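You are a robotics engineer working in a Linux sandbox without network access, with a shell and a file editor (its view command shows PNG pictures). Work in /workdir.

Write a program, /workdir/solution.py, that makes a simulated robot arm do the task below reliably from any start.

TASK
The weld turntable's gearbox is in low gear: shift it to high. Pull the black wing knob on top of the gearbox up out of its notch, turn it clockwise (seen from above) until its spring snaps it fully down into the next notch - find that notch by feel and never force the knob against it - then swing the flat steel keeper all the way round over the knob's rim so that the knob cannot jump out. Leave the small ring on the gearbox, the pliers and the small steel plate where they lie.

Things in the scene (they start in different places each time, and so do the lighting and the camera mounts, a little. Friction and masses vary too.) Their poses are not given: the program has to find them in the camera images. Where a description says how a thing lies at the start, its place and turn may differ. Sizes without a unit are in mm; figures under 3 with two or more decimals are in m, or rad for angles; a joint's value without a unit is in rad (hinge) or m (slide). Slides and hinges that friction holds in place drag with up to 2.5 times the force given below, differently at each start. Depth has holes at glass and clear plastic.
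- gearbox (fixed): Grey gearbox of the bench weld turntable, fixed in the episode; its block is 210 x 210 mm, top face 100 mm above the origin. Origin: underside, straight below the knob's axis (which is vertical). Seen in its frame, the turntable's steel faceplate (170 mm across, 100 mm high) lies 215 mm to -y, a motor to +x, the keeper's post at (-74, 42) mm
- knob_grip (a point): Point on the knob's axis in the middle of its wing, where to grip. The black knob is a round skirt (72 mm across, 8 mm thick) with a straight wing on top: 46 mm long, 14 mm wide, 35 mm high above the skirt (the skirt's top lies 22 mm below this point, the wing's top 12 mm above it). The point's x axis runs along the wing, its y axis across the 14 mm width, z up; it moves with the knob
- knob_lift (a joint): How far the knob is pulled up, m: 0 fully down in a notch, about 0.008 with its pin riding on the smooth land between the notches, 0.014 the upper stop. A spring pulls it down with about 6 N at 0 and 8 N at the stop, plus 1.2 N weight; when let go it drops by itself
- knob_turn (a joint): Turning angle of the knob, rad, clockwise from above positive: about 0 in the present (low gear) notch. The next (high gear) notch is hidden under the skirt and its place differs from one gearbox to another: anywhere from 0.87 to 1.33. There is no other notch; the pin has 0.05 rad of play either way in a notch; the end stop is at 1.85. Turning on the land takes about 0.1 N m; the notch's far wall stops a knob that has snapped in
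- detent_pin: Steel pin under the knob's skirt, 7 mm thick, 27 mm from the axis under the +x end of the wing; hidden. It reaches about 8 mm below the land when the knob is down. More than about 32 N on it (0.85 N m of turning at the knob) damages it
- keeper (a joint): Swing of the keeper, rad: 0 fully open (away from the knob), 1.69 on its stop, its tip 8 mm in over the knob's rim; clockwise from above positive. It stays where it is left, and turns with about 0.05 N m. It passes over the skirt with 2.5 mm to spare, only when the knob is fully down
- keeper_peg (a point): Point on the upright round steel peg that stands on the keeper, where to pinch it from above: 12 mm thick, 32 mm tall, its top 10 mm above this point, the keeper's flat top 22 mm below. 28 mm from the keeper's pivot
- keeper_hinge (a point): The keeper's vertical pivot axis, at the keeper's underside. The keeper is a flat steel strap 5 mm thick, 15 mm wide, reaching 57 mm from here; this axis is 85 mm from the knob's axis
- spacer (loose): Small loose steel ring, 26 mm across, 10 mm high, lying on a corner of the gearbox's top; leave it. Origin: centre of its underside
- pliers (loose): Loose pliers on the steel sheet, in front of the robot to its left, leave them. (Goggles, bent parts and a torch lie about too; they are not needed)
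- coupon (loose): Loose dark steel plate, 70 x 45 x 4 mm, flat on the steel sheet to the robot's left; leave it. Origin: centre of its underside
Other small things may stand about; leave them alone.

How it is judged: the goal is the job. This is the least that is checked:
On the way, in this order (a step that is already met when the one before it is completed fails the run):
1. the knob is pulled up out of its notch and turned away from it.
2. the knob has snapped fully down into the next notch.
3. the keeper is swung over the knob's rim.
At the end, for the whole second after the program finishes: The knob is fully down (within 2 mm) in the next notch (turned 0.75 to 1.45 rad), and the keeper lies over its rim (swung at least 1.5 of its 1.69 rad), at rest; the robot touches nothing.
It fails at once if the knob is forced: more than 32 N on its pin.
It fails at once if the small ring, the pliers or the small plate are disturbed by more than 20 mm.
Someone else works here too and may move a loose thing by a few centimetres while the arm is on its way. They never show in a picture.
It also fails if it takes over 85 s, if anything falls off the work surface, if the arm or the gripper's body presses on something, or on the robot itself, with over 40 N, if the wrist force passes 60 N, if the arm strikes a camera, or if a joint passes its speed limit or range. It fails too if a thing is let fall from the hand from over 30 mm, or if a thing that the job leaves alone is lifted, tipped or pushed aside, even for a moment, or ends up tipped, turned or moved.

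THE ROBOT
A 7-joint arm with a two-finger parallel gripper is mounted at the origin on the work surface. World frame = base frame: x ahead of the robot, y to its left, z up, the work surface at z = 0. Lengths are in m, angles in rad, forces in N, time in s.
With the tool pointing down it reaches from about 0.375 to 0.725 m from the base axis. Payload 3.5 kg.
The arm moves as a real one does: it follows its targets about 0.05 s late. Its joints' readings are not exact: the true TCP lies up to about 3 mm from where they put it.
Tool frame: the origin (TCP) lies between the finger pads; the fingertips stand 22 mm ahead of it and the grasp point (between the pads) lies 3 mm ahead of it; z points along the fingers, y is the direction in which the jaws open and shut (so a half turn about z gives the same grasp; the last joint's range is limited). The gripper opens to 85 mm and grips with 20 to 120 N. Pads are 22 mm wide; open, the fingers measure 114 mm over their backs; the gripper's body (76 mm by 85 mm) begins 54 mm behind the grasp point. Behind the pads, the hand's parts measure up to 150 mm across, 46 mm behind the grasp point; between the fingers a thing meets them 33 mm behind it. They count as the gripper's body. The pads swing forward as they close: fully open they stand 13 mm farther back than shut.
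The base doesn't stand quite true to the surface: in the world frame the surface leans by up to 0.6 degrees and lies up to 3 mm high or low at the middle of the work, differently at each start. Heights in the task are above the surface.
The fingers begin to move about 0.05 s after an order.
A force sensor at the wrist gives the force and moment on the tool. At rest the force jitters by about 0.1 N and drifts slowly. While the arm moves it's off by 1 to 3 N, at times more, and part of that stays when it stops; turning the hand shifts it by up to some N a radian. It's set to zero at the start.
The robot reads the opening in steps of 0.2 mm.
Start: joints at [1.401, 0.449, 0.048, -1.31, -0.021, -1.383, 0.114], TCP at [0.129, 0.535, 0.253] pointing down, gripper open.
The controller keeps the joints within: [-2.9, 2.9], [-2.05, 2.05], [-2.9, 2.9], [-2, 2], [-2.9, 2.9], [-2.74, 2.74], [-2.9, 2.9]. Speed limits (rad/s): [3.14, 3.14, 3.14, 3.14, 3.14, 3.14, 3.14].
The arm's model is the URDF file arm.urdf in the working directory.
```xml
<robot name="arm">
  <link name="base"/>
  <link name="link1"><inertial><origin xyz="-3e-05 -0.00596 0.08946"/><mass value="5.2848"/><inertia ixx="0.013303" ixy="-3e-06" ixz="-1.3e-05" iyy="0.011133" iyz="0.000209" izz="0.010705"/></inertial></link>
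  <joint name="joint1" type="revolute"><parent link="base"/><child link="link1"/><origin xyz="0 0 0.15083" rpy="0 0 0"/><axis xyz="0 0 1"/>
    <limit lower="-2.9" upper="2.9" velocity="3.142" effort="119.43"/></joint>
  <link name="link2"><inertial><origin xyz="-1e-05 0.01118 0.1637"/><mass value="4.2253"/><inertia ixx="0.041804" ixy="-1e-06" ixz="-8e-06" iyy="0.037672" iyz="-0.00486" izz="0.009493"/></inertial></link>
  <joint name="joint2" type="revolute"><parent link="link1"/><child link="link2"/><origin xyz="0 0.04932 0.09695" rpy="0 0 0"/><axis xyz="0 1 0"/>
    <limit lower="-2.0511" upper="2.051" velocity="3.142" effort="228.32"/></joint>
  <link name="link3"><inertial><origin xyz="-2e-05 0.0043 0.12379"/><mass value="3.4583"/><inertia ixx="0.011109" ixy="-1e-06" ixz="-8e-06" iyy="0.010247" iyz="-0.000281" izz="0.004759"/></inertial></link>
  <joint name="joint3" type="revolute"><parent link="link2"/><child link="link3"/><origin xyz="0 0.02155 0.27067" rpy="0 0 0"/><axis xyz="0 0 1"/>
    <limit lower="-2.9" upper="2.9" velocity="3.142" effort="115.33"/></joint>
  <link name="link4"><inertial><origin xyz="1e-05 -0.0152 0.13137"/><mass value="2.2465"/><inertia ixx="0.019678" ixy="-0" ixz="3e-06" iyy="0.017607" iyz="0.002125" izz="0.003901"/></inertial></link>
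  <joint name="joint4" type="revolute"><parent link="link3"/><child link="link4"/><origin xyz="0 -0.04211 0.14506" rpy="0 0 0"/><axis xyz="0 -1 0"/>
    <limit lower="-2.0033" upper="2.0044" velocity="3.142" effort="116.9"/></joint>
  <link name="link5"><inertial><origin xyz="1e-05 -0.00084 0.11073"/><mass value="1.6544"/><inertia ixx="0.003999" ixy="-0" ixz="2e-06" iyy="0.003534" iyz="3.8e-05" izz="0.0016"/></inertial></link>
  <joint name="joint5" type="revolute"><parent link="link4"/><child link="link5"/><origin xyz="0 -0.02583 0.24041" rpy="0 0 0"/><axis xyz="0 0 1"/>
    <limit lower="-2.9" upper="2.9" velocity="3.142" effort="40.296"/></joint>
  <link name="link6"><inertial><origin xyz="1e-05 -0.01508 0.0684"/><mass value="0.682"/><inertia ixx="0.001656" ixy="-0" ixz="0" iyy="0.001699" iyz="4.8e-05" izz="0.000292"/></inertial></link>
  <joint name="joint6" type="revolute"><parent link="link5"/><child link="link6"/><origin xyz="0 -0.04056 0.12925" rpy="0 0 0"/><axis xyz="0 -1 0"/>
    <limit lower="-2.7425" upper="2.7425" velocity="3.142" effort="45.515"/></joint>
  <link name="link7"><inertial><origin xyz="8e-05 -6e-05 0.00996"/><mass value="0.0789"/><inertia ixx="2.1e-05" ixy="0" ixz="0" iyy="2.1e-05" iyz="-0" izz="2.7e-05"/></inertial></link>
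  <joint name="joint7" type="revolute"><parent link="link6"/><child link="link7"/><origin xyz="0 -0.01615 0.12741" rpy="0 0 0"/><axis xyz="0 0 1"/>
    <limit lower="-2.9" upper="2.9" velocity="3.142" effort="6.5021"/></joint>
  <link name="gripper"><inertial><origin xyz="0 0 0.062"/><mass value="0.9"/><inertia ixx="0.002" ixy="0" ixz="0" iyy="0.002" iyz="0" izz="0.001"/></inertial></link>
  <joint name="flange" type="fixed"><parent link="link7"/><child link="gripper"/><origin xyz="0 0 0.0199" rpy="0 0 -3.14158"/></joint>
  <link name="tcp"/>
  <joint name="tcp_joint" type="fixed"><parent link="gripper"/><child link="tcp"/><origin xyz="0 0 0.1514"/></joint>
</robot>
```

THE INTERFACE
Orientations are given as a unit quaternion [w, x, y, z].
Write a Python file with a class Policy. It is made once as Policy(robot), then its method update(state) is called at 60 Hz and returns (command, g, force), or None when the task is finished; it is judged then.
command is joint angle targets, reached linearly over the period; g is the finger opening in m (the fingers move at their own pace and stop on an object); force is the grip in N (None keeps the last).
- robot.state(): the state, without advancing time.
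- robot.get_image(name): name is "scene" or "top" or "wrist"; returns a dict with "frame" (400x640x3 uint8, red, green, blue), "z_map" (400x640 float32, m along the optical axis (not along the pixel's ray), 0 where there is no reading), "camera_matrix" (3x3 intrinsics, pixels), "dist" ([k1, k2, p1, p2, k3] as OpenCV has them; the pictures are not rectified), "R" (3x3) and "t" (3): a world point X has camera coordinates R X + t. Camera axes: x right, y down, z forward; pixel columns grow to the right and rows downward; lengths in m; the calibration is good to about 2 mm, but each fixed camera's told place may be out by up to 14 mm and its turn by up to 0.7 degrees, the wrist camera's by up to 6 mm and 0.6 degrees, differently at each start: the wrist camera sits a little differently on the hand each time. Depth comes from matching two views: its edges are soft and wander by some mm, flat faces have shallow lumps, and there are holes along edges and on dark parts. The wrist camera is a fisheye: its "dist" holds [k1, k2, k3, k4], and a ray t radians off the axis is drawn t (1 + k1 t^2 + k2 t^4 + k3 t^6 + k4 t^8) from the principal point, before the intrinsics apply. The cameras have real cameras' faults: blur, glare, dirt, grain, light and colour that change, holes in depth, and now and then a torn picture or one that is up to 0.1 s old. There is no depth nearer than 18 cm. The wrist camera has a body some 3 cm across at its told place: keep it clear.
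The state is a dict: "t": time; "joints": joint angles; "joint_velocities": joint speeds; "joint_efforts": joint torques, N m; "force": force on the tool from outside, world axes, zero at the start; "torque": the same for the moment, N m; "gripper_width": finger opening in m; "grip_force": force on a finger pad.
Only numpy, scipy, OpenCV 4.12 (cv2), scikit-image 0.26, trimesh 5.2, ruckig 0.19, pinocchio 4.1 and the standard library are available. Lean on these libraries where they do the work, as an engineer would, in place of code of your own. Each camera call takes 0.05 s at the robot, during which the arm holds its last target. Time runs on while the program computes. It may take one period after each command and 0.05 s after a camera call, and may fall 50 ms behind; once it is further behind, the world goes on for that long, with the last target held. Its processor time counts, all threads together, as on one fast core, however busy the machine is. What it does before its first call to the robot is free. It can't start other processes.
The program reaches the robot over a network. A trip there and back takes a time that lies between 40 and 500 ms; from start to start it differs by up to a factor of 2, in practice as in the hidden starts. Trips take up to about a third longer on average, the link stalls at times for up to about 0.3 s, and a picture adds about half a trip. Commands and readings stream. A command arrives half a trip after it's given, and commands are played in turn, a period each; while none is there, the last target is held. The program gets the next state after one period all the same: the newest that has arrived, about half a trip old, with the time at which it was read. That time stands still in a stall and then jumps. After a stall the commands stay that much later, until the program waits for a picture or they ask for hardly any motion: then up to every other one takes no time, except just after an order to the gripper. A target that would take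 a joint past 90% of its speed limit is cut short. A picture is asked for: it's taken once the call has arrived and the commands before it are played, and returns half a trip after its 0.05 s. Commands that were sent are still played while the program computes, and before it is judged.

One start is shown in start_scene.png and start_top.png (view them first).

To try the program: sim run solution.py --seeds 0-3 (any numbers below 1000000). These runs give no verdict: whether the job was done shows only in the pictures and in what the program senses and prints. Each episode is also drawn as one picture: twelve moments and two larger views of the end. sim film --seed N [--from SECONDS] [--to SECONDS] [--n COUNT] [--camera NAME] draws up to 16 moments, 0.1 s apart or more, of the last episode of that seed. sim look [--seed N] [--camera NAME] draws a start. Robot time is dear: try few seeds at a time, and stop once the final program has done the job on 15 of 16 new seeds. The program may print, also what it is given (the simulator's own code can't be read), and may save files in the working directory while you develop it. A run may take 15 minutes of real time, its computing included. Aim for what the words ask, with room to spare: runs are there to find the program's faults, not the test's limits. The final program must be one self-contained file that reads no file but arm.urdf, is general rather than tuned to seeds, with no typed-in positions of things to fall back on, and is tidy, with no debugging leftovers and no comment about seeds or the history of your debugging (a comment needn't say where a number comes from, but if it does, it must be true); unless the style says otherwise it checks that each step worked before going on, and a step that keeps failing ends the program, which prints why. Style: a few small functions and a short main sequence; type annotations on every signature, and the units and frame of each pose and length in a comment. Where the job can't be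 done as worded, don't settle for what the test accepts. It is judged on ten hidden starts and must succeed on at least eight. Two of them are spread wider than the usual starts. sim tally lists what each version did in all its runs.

View /workdir/start_scene.png

View /workdir/start_top.png

```bash
cd /workdir; ls -la; sim --help; sim run --help; sim look --help; sim film --help; nproc; cat arm.urdf | head -50
```

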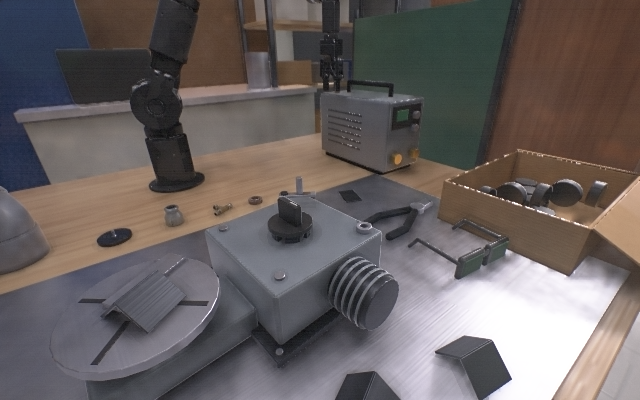

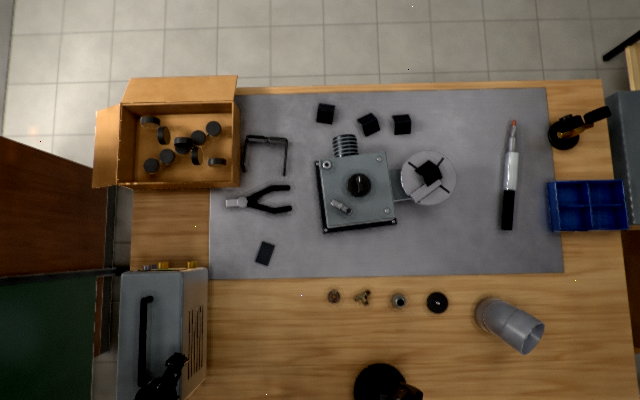

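```text
total 672
drwxr-xr-x  3 agent agent   4096 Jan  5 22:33 .
drwxr-xr-x 23 root  root    4096 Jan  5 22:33 ..
-rw-r--r--  1 agent agent   3482 Jan  1  1970 arm.urdf
drwxr-xr-x  2 agent agent   4096 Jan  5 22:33 pics
-rw-r--r--  1 agent agent 333162 Jan  1  1970 start_scene.png
-rw-r--r--  1 agent agent 332346 Jan  1  1970 start_top.png
usage: sim [-h] {run,look,film,tally} ...

positional arguments:
  {run,look,film,tally}

options:
  -h, --help            show this help message and exit
usage: sim run [-h] [--seeds SEEDS] [--film] program

positional arguments:
  program

options:
  -h, --help     show this help message and exit
  --seeds SEEDS
  --film
usage: sim look [-h] [--seed SEED] [--camera CAMERA]

options:
  -h, --help       show this help message and exit
  --seed SEED
  --camera CAMERA
usage: sim film [-h] [--seed SEED] [--from START] [--to STOP] [--n N]
                [--camera CAMERA]

options:
  -h, --help       show this help message and exit
  --seed SEED
  --from START
  --to STOP
  --n N
  --camera CAMERA
4
<robot name="arm">
  <link name="base"/>
  <link name="link1"><inertial><origin xyz="-3e-05 -0.00596 0.08946"/><mass value="5.2848"/><inertia ixx="0.013303" ixy="-3e-06" ixz="-1.3e-05" iyy="0.011133" iyz="0.000209" izz="0.010705"/></inertial></link>
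  <joint name="joint1" type="revolute"><parent link="base"/><child link="link1"/><origin xyz="0 0 0.15083" rpy="0 0 0"/><axis xyz="0 0 1"/>
    <limit lower="-2.9" upper="2.9" velocity="3.142" effort="119.43"/></joint>
  <link name="link2"><inertial><origin xyz="-1e-05 0.01118 0.1637"/><mass value="4.2253"/><inertia ixx="0.041804" ixy="-1e-06" ixz="-8e-06" iyy="0.037672" iyz="-0.00486" izz="0.009493"/></inertial></link>
  <joint name="joint2" type="revolute"><parent link="link1"/><child link="link2"/><origin xyz="0 0.04932 0.09695" rpy="0 0 0"/><axis xyz="0 1 0"/>
    <limit lower="-2.0511" upper="2.051" velocity="3.142" effort="228.32"/></joint>
  <link name="link3"><inertial><origin xyz="-2e-05 0.0043 0.12379"/><mass value="3.4583"/><inertia ixx="0.011109" ixy="-1e-06" ixz="-8e-06" iyy="0.010247" iyz="-0.000281" izz="0.004759"/></inertial></link>
  <joint name="joint3" type="revolute"><parent link="link2"/><child link="link3"/><origin xyz="0 0.02155 0.27067" rpy="0 0 0"/><axis xyz="0 0 1"/>
    <limit lower="-2.9" upper="2.9" velocity="3.142" effort="115.33"/></joint>
  <link name="link4"><inertial><origin xyz="1e-05 -0.0152 0.13137"/><mass value="2.2465"/><inertia ixx="0.019678" ixy="-0" ixz="3e-06" iyy="0.017607" iyz="0.002125" izz="0.003901"/></inertial></link>
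  <joint name="joint4" type="revolute"><parent link="link3"/><child link="link4"/><origin xyz="0 -0.04211 0.14506" rpy="0 0 0"/><axis xyz="0 -1 0"/>
    <limit lower="-2.0033" upper="2.0044" velocity="3.142" effort="116.9"/></joint>
  <link name="link5"><inertial><origin xyz="1e-05 -0.00084 0.11073"/><mass value="1.6544"/><inertia ixx="0.003999" ixy="-0" ixz="2e-06" iyy="0.003534" iyz="3.8e-05" izz="0.0016"/></inertial></link>
  <joint name="joint5" type="revolute"><parent link="link4"/><child link="link5"/><origin xyz="0 -0.02583 0.24041" rpy="0 0 0"/><axis xyz="0 0 1"/>
    <limit lower="-2.9" upper="2.9" velocity="3.142" effort="40.296"/></joint>
  <link name="link6"><inertial><origin xyz="1e-05 -0.01508 0.0684"/><mass value="0.682"/><inertia ixx="0.001656" ixy="-0" ixz="0" iyy="0.001699" iyz="4.8e-05" izz="0.000292"/></inertial></link>
  <joint name="joint6" type="revolute"><parent link="link5"/><child link="link6"/><origin xyz="0 -0.04056 0.12925" rpy="0 0 0"/><axis xyz="0 -1 0"/>
    <limit lower="-2.7425" upper="2.7425" velocity="3.142" effort="45.515"/></joint>
  <link name="link7"><inertial><origin xyz="8e-05 -6e-05 0.00996"/><mass value="0.0789"/><inertia ixx="2.1e-05" ixy="0" ixz="0" iyy="2.1e-05" iyz="-0" izz="2.7e-05"/></inertial></link>
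  <joint name="joint7" type="revolute"><parent link="link6"/><child link="link7"/><origin xyz="0 -0.01615 0.12741" rpy="0 0 0"/><axis xyz="0 0 1"/>
    <limit lower="-2.9" upper="2.9" velocity="3.142" effort="6.5021"/></joint>
  <link name="gripper"><inertial><origin xyz="0 0 0.062"/><mass value="0.9"/><inertia ixx="0.002" ixy="0" ixz="0" iyy="0.002" iyz="0" izz="0.001"/></inertial></link>
  <joint name="flange" type="fixed"><parent link="link7"/><child link="gripper"/><origin xyz="0 0 0.0199" rpy="0 0 -3.14158"/></joint>
  <link name="tcp"/>
  <joint name="tcp_joint" type="fixed"><parent link="gripper"/><child link="tcp"/><origin xyz="0 0 0.1514"/></joint>
</robot>
```

```bash
cd /workdir; for s in 1 2 3 4; do sim look --seed $s --camera top; done; sim look --seed 1 --camera wrist; sim look --seed 1; ls -la pics; sim tally; python -c "import matplotlib; print('mpl')"
```

```text
picture: /workdir/pics/look_1.png
picture: /workdir/pics/look_2.png
picture: /workdir/pics/look_3.png
picture: /workdir/pics/look_4.png
picture: /workdir/pics/look_5.png
picture: /workdir/pics/look_6.png
total 2164
drwxr-xr-x 2 agent agent   4096 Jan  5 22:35 .
drwxr-xr-x 3 agent agent   4096 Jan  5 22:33 ..
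-rw-r--r-- 1 agent agent 342768 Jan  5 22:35 look_1.png
-rw-r--r-- 1 agent agent 515861 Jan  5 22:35 look_2.png
-rw-r--r-- 1 agent agent 416828 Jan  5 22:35 look_3.png
-rw-r--r-- 1 agent agent 336281 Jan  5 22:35 look_4.png
-rw-r--r-- 1 agent agent 278335 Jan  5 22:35 look_5.png
-rw-r--r-- 1 agent agent 308519 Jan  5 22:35 look_6.png
no runs yet
Traceback (most recent call last):
  File "<string>", line 1, in <module>
    import matplotlib; print('mpl')
    ^^^^^^^^^^^^^^^^^
ModuleNotFoundError: No module named 'matplotlib'
```

```bash
cd /workdir; python -c "
import cv2,numpy as np
I=[cv2.imread(f'pics/look_{i}.png') for i in range(1,7)]
print([i.shape for i in I])
cv2.imwrite('m.png',np.vstack([np.hstack(I[i:i+2]) for i in (0,2,4)]))"
```

View /workdir/m.png

```text
[(400, 640, 3), (400, 640, 3), (400, 640, 3), (400, 640, 3), (400, 640, 3), (400, 640, 3)]
```

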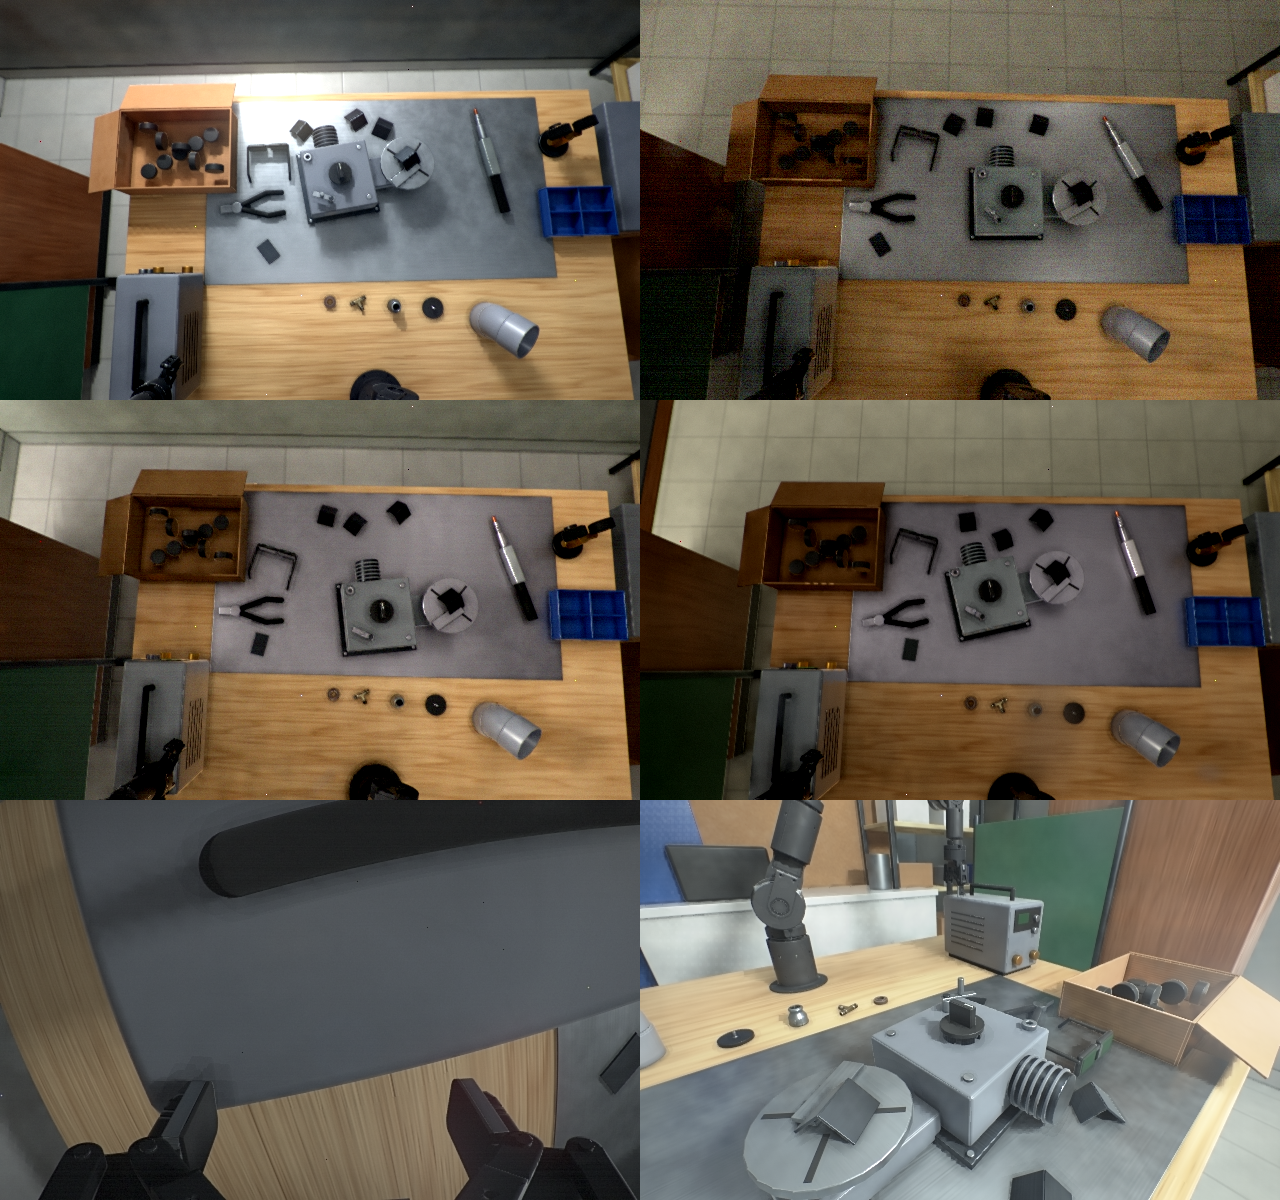

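```bash
cd /workdir; mkdir -p data; cat > probe.py <<'E'
import numpy as np, pinocchio as pin, pickle, time
from scipy.spatial.transform import Rotation as Rot
M=pin.buildModelFromUrdf('arm.urdf'); D=M.createData(); F=M.getFrameId('tcp')
def fk(q):
    pin.framesForwardKinematics(M,D,np.asarray(q,float)); return D.oMf[F].copy()
def down(y): return Rot.from_euler('z',y).as_matrix()@np.diag([1,-1,-1.])
def ik(p,R,q):
    q=q.copy()
    for _ in range(4):
        T=fk(q); e=np.r_[p-T.translation,pin.log3(R@T.rotation.T)]
        J=pin.computeFrameJacobian(M,D,q,F,pin.LOCAL_WORLD_ALIGNED)
        q+=np.linalg.pinv(J)@e
    return q
class Policy:
    def __init__(s,r): s.r=r; s.g=s.main(); s.log=[]; s.pics=[]
    def update(s,st):
        s.st=st; s.log.append(st); return next(s.g,None)
    def mj(s,q1,T):
        q0=s.q.copy(); n=int(T*60)
        for i in range(1,n+1):
            u=i/n; u=u**3*(10-15*u+6*u*u); s.q=q0+(q1-q0)*u; yield s.q,s.w,None
    def snap(s,n):
        im=s.r.get_image(n); s.pics.append((n,im,s.r.state(),s.q.copy()))
    def goto(s,p,y,T):
        q=s.q.copy(); T0=fk(q); T1=pin.SE3(down(y),np.array(p))
        for u in np.linspace(0,1,10):
            X=pin.SE3.Interpolate(T0,T1,u); q=ik(X.translation,X.rotation,q)
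        yield from s.mj(q,T); yield from s.mj(q,.5)
    def main(s):
        s.q=np.array(s.st['joints']); s.w=.085
        T=fk(s.q); print(T); y=np.arctan2(T.rotation[1,0],T.rotation[0,0]); print(y)
        for n in('top','scene','wrist'): s.snap(n)
        yield from s.goto(T.translation+[0,0,.1],y,1)
        y0=y-1.35
        y0=round(y0/(np.pi/2))*np.pi/2
        yield from s.goto([.52,0.02,.3],y0,2.5); s.snap('wrist'); print(s.q)
        yield from s.goto([.52,0.02,.23],y0,1); s.snap('wrist')
        s.w=0
        yield from s.goto([.52,0.02,.23],y0+1.57,1.5); s.snap('wrist');s.snap('scene')
        pickle.dump((s.pics,s.log),open(f'data/p_{time.time():.3f}.pk','wb'))
E
time sim run probe.py --seeds 1-2; ls data
```

```text
seed 1: ran (11.23 s)
  peaks (forces smoothed over 0.04 s; joint_speed as a share of its limit): {'wrist_N': 1.13, 'joint_speed': 0.67}
  printed:
      R =
        0.230321     0.973114  -0.00130301
        0.973114    -0.230322 -0.000453322
    -0.000741245  -0.00116356    -0.999999
      p = 0.126129 0.535154 0.252238
    
    1.3383889519041858
    [ 0.38589673  0.47201121 -0.3918168  -1.21559211  0.17514055 -1.48646087
      0.01835861]
seed 2: ran (10.79 s)
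  peaks (forces smoothed over 0.04 s; joint_speed as a share of its limit): {'wrist_N': 1.08, 'joint_speed': 0.67}
  printed:
      R =
       0.234634    0.972071 -0.00502907
        0.97208   -0.234645 -0.00175613
    -0.00288713 -0.00447661   -0.999986
      p = 0.127239 0.535097 0.251631
    
    1.3339534154464892
    [ 0.38589123  0.47200791 -0.39180668 -1.21559426  0.17513508 -1.48646017
      0.01836221]
seed 1 drawn, picture: /workdir/pics/film_2_1.png
seed 2 drawn, picture: /workdir/pics/film_2_2.png
2 run
p_1799188560.740.pk
p_1799188561.438.pk

real	0m15.178s
user	0m0.025s
sys	0m0.000s
```

```bash
cd /workdir; cat > v.py <<'E'
import pickle,glob,cv2,numpy as np
from probe import fk
np.set_printoptions(precision=4,suppress=True,linewidth=150)
for k,f in enumerate(sorted(glob.glob('data/p_*'))):
    P,L=pickle.load(open(f,'rb')); rows=[]
    for n,im,st,q in P:
        C=-im['R'].T@im['t']; print(n,im.keys() if k==0 and n=='top' else '',im['camera_matrix'].ravel()[[0,4,2,5]],im['dist'],C,im['R'][2],st['t'])
        if n=='wrist':
            T=fk(st['joints']); print('  in tool',T.actInv(C),(im['R']@T.rotation).ravel(), np.array(st['joints'])-q)
        z=im['z_map']; lo,hi=np.percentile(z[z>0],[1,80]); d=cv2.applyColorMap(np.clip((z-lo)/(hi-lo)*255,0,255).astype('u1'),cv2.COLORMAP_TURBO); d[z==0]=0
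        rows.append(np.hstack([im['frame'][...,::-1],d]))
    cv2.imwrite(f'm{k}.png',np.vstack([rows[i] for i in (0,3,4,5)]))
    print([round(s['t'],3) for s in L[:40]]); print(L[5]); print(np.std([s['joints'] for s in L[-6:]],0))
    for s in L[::25]: print(round(s['t'],2),np.array(s['force']),np.array(s['torque']),s['gripper_width'])
E
python v.py
```

View /workdir/m0.png

View /workdir/m1.png

```text
top dict_keys(['frame', 'z_map', 'camera_matrix', 'dist', 'R', 't']) [384.2167 384.0944 321.6667 199.2389] [ 0.0076 -0.0499 -0.0001 -0.0005  0.0331] [0.4117 0.1714 1.2721] [ 0.1688 -0.0159 -0.9855] 0.1583
scene  [290.5556 290.5556 319.7778 199.7778] [0. 0. 0. 0. 0.] [ 0.9965 -0.1338  0.3701] [-0.7121  0.5101 -0.4825] 0.3667
wrist  [419.3 419.  319.5 199.5] [-0.012  0.     0.     0.   ] [0.1368 0.6132 0.371 ] [-0.0754 -0.2951 -0.9525] 0.5833
  in tool [ 0.0778 -0.0096 -0.1196] [ 0.0006  1.     -0.     -0.9534  0.0006 -0.3019 -0.3019  0.0002  0.9534] [-0.     -0.     -0.      0.0001  0.     -0.0001 -0.    ]
wrist  [419.3 419.  319.5 199.5] [-0.012  0.     0.     0.   ] [0.5978 0.0315 0.4196] [-0.3018 -0.0009 -0.9534] 5.3
  in tool [ 0.0779 -0.0092 -0.1196] [ 0.      1.     -0.     -0.9534  0.     -0.3018 -0.3018  0.      0.9534] [ 0.0036 -0.      0.0001  0.      0.0003 -0.     -0.0002]
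wrist  [419.3 419.  319.5 199.5] [-0.012  0.     0.     0.   ] [0.5979 0.0296 0.3495] [-0.3018 -0.0003 -0.9534] 7.0167
  in tool [ 0.0778 -0.0096 -0.1196] [ 0.0006  1.     -0.     -0.9534  0.0006 -0.3019 -0.3019  0.0002  0.9534] [ 0.      0.0001 -0.0001 -0.0001 -0.      0.0002 -0.    ]
wrist  [419.3 419.  319.5 199.5] [-0.012  0.     0.     0.   ] [0.5105 0.0978 0.3495] [-0.0001 -0.3018 -0.9534] 9.2333
  in tool [ 0.0778 -0.0096 -0.1195] [ 0.0008  1.      0.     -0.9534  0.0008 -0.3018 -0.3018  0.0002  0.9534] [-0.      0.0001 -0.0001  0.      0.0001 -0.     -0.0003]
scene  [290.5556 290.5556 319.7778 199.7778] [0. 0. 0. 0. 0.] [ 0.9965 -0.1338  0.3701] [-0.7121  0.5101 -0.4825] 9.4417
[0.0, 0.6, 0.617, 0.633, 0.65, 0.667, 0.683, 0.7, 0.717, 0.733, 0.75, 0.767, 0.783, 0.8, 0.817, 0.833, 0.85, 0.867, 0.883, 0.9, 0.917, 0.933, 0.95, 0.967, 0.983, 1.0, 1.017, 1.033, 1.05, 1.067, 1.083, 1.1, 1.117, 1.133, 1.15, 1.167, 1.183, 1.2, 1.217, 1.233]
{'t': 0.6667, 'joints': array([ 1.3996,  0.4513,  0.0505, -1.3099, -0.0175, -1.3833,  0.1144]), 'joint_velocities': array([-0.0002,  0.0003, -0.    , -0.    ,  0.0006, -0.0003, -0.0003]), 'joint_efforts': array([  0.0442, -32.8763,  -2.2389,  17.6319,  -1.2614,  -0.8225,   0.011 ]), 'force': array([ 0.0706, -0.0487, -0.0684]), 'torque': array([-0.0045,  0.0007,  0.0083]), 'grip_force': 0.0, 'gripper_width': 0.08541}
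[0.0001 0.0001 0.     0.     0.     0.     0.    ]
0.0 [0. 0. 0.] [ 0.0009  0.0045 -0.0024] 0.08541
1.0 [-0.1013  0.0818 -0.563 ] [-0.0008  0.0057  0.013 ] 0.08502
1.42 [ 0.5392 -0.7472 -1.0792] [0.0112 0.0116 0.0059] 0.08502
1.83 [-0.1579 -0.349  -0.4893] [ 0.0057  0.0037 -0.0068] 0.08502
2.25 [-0.2638 -0.2673 -0.2709] [ 0.0063 -0.0038 -0.0068] 0.08502
2.67 [-1.4665  0.175  -0.3633] [ 0.0168  0.0305 -0.0105] 0.08502
3.08 [-0.1296  0.4736 -0.193 ] [ 0.0345  0.0074 -0.0131] 0.08502
3.5 [0.0898 0.0622 0.2281] [ 0.0225 -0.0337 -0.0088] 0.08502
3.92 [ 0.1366 -0.2612  0.5193] [-0.0388 -0.0321 -0.0059] 0.08502
4.33 [ 0.2917 -0.9291 -0.178 ] [-0.0471 -0.0053 -0.0031] 0.08502
4.75 [-0.3522 -0.3837 -0.0252] [-0.0024 -0.001  -0.0083] 0.08502
5.38 [-0.7074 -0.5408 -0.0286] [-0.0009  0.0005 -0.018 ] 0.08502
5.8 [-0.4619 -0.5026  0.2567] [ 0.0039  0.0019 -0.0166] 0.08502
6.22 [-0.2323 -0.6302 -0.2398] [-0.0045  0.0139 -0.0043] 0.08502
6.63 [-0.7997 -0.4858 -0.0696] [-0.0056 -0.0091 -0.0142] 0.08502
7.27 [-0.8894 -0.5491  0.3235] [ 0.0009 -0.0092 -0.0142] 0.073905
7.68 [-0.3951 -1.1061  0.4158] [-0.0036 -0.0081 -0.0193] 0.01053
8.1 [ 0.619  -0.5678  1.0901] [ 0.0034 -0.002  -0.0022] 0.0
8.52 [-0.0392 -0.3452 -0.0476] [ 0.      0.0007 -0.0065] 0.0
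8.93 [ 0.5004 -0.1791 -0.2049] [ 0.0053  0.016  -0.0062] 0.0
top  [384.2167 384.0944 321.6667 199.2389] [ 0.0076 -0.0499 -0.0001 -0.0005  0.0331] [0.4059 0.1677 1.2601] [ 0.1602  0.0054 -0.9871] 0.2
scene  [290.5556 290.5556 319.7778 199.7778] [0. 0. 0. 0. 0.] [ 0.9896 -0.1627  0.3449] [-0.6929  0.5806 -0.4274] 0.475
wrist  [419.3 419.  319.5 199.5] [-0.012  0.     0.     0.   ] [0.135  0.6132 0.3718] [-0.0704 -0.2942 -0.9531] 0.75
  in tool [ 0.0779 -0.0096 -0.1196] [ 0.0006  1.     -0.     -0.9534  0.0006 -0.3019 -0.3019  0.0002  0.9534] [-0.     -0.     -0.      0.     -0.0002 -0.      0.    ]
wrist  [419.3 419.  319.5 199.5] [-0.012  0.     0.     0.   ] [0.5978 0.0302 0.4196] [-0.3018 -0.0005 -0.9534] 5.5333
  in tool [ 0.0779 -0.0093 -0.1196] [ 0.0003  1.     -0.     -0.9534  0.0002 -0.3018 -0.3018  0.0001  0.9534] [ 0.0014 -0.     -0.      0.      0.0001 -0.     -0.0002]
wrist  [419.3 419.  319.5 199.5] [-0.012  0.     0.     0.   ] [0.5979 0.0295 0.3495] [-0.3019 -0.0003 -0.9534] 7.3083
  in tool [ 0.0778 -0.0096 -0.1196] [ 0.0006  1.     -0.     -0.9534  0.0006 -0.3019 -0.3019  0.0002  0.9534] [ 0.      0.0001 -0.0001 -0.0001 -0.      0.0001 -0.    ]
wrist  [419.3 419.  319.5 199.5] [-0.012  0.     0.     0.   ] [0.5105 0.0978 0.3495] [-0.0001 -0.3018 -0.9534] 9.5833
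  in tool [ 0.0779 -0.0096 -0.1195] [ 0.0008  1.      0.     -0.9534  0.0007 -0.3019 -0.3019  0.0002  0.9534] [-0.      0.0001 -0.0001  0.      0.0001 -0.     -0.0002]
scene  [290.5556 290.5556 319.7778 199.7778] [0. 0. 0. 0. 0.] [ 0.9896 -0.1627  0.3449] [-0.6929  0.5806 -0.4274] 9.8583
[0.0, 0.767, 0.783, 0.8, 0.817, 0.833, 0.85, 0.867, 0.883, 0.9, 0.917, 0.933, 0.95, 0.967, 0.983, 1.0, 1.017, 1.033, 1.05, 1.067, 1.083, 1.1, 1.117, 1.133, 1.15, 1.167, 1.183, 1.2, 1.217, 1.233, 1.25, 1.267, 1.283, 1.3, 1.317, 1.333, 1.35, 1.367, 1.383, 1.4]
{'t': 0.8333, 'joints': array([ 1.4034,  0.4489,  0.0505, -1.3124, -0.0212, -1.3814,  0.1145]), 'joint_velocities': array([-0.0021,  0.    ,  0.0001, -0.0009, -0.0003, -0.0002, -0.0018]), 'joint_efforts': array([ -0.4502, -40.2385,  -2.3   ,  14.0298,  -1.5686,   0.0048,   0.009 ]), 'force': array([ 0.0618,  0.1408, -0.029 ]), 'torque': array([-0.01  , -0.0123,  0.0095]), 'grip_force': 0.0, 'gripper_width': 0.08541}
[0.0001 0.0001 0.0001 0.     0.     0.     0.    ]
0.0 [0. 0. 0.] [ 0.0034 -0.0078  0.0023] 0.08541
1.17 [-0.2413  0.103  -1.017 ] [ 0.0086 -0.0079  0.0021] 0.08502
1.58 [ 0.0888  0.7659 -0.3661] [-0.0097 -0.0044  0.0024] 0.08502
2.0 [0.3516 0.1235 0.1851] [ 0.0019 -0.0077 -0.0128] 0.08502
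2.42 [ 0.2085  0.1955 -0.1262] [-0.0063 -0.0097  0.0028] 0.08502
2.83 [-0.4223  0.5354  0.2703] [0.0132 0.0355 0.0032] 0.08502
3.25 [ 0.2272  1.2735 -0.8119] [ 0.0351 -0.0025 -0.0007] 0.08502
3.67 [-0.8112  0.4659 -0.7319] [ 0.0277 -0.0328  0.0033] 0.08502
4.08 [-0.6588 -0.3524 -0.2408] [-0.0278 -0.0276  0.0049] 0.08502
4.5 [-1.1606 -0.2718  0.6502] [-0.0557 -0.0172 -0.0077] 0.08502
4.92 [-1.2646  0.2082  0.1729] [-0.0041 -0.0064 -0.0022] 0.08502
5.62 [-1.6017  0.2993  0.3719] [-0.0028 -0.0107 -0.0022] 0.08502
6.03 [-1.3746 -0.2904  1.1613] [-0.0118 -0.0039 -0.0094] 0.08502
6.45 [-1.1195  0.1558 -0.4566] [-0.0028 -0.0069 -0.0063] 0.08502
6.87 [-1.3377  0.399   0.2311] [-0.0038 -0.0063 -0.0034] 0.08502
7.56 [-1.3411  0.2024  0.2163] [-0.0171 -0.005   0.0026] 0.079365
7.97 [-0.7974  0.4057  0.5019] [-0.0034 -0.0015  0.0063] 0.016965
8.39 [-0.1797 -0.0589  0.1027] [-0.0189 -0.0101  0.0054] 0.0
8.81 [0.5575 0.2185 0.1718] [-0.0007 -0.0126  0.0045] 0.0
9.22 [0.7033 0.2807 0.1022] [-0.0011 -0.0097  0.0031] 0.0
```

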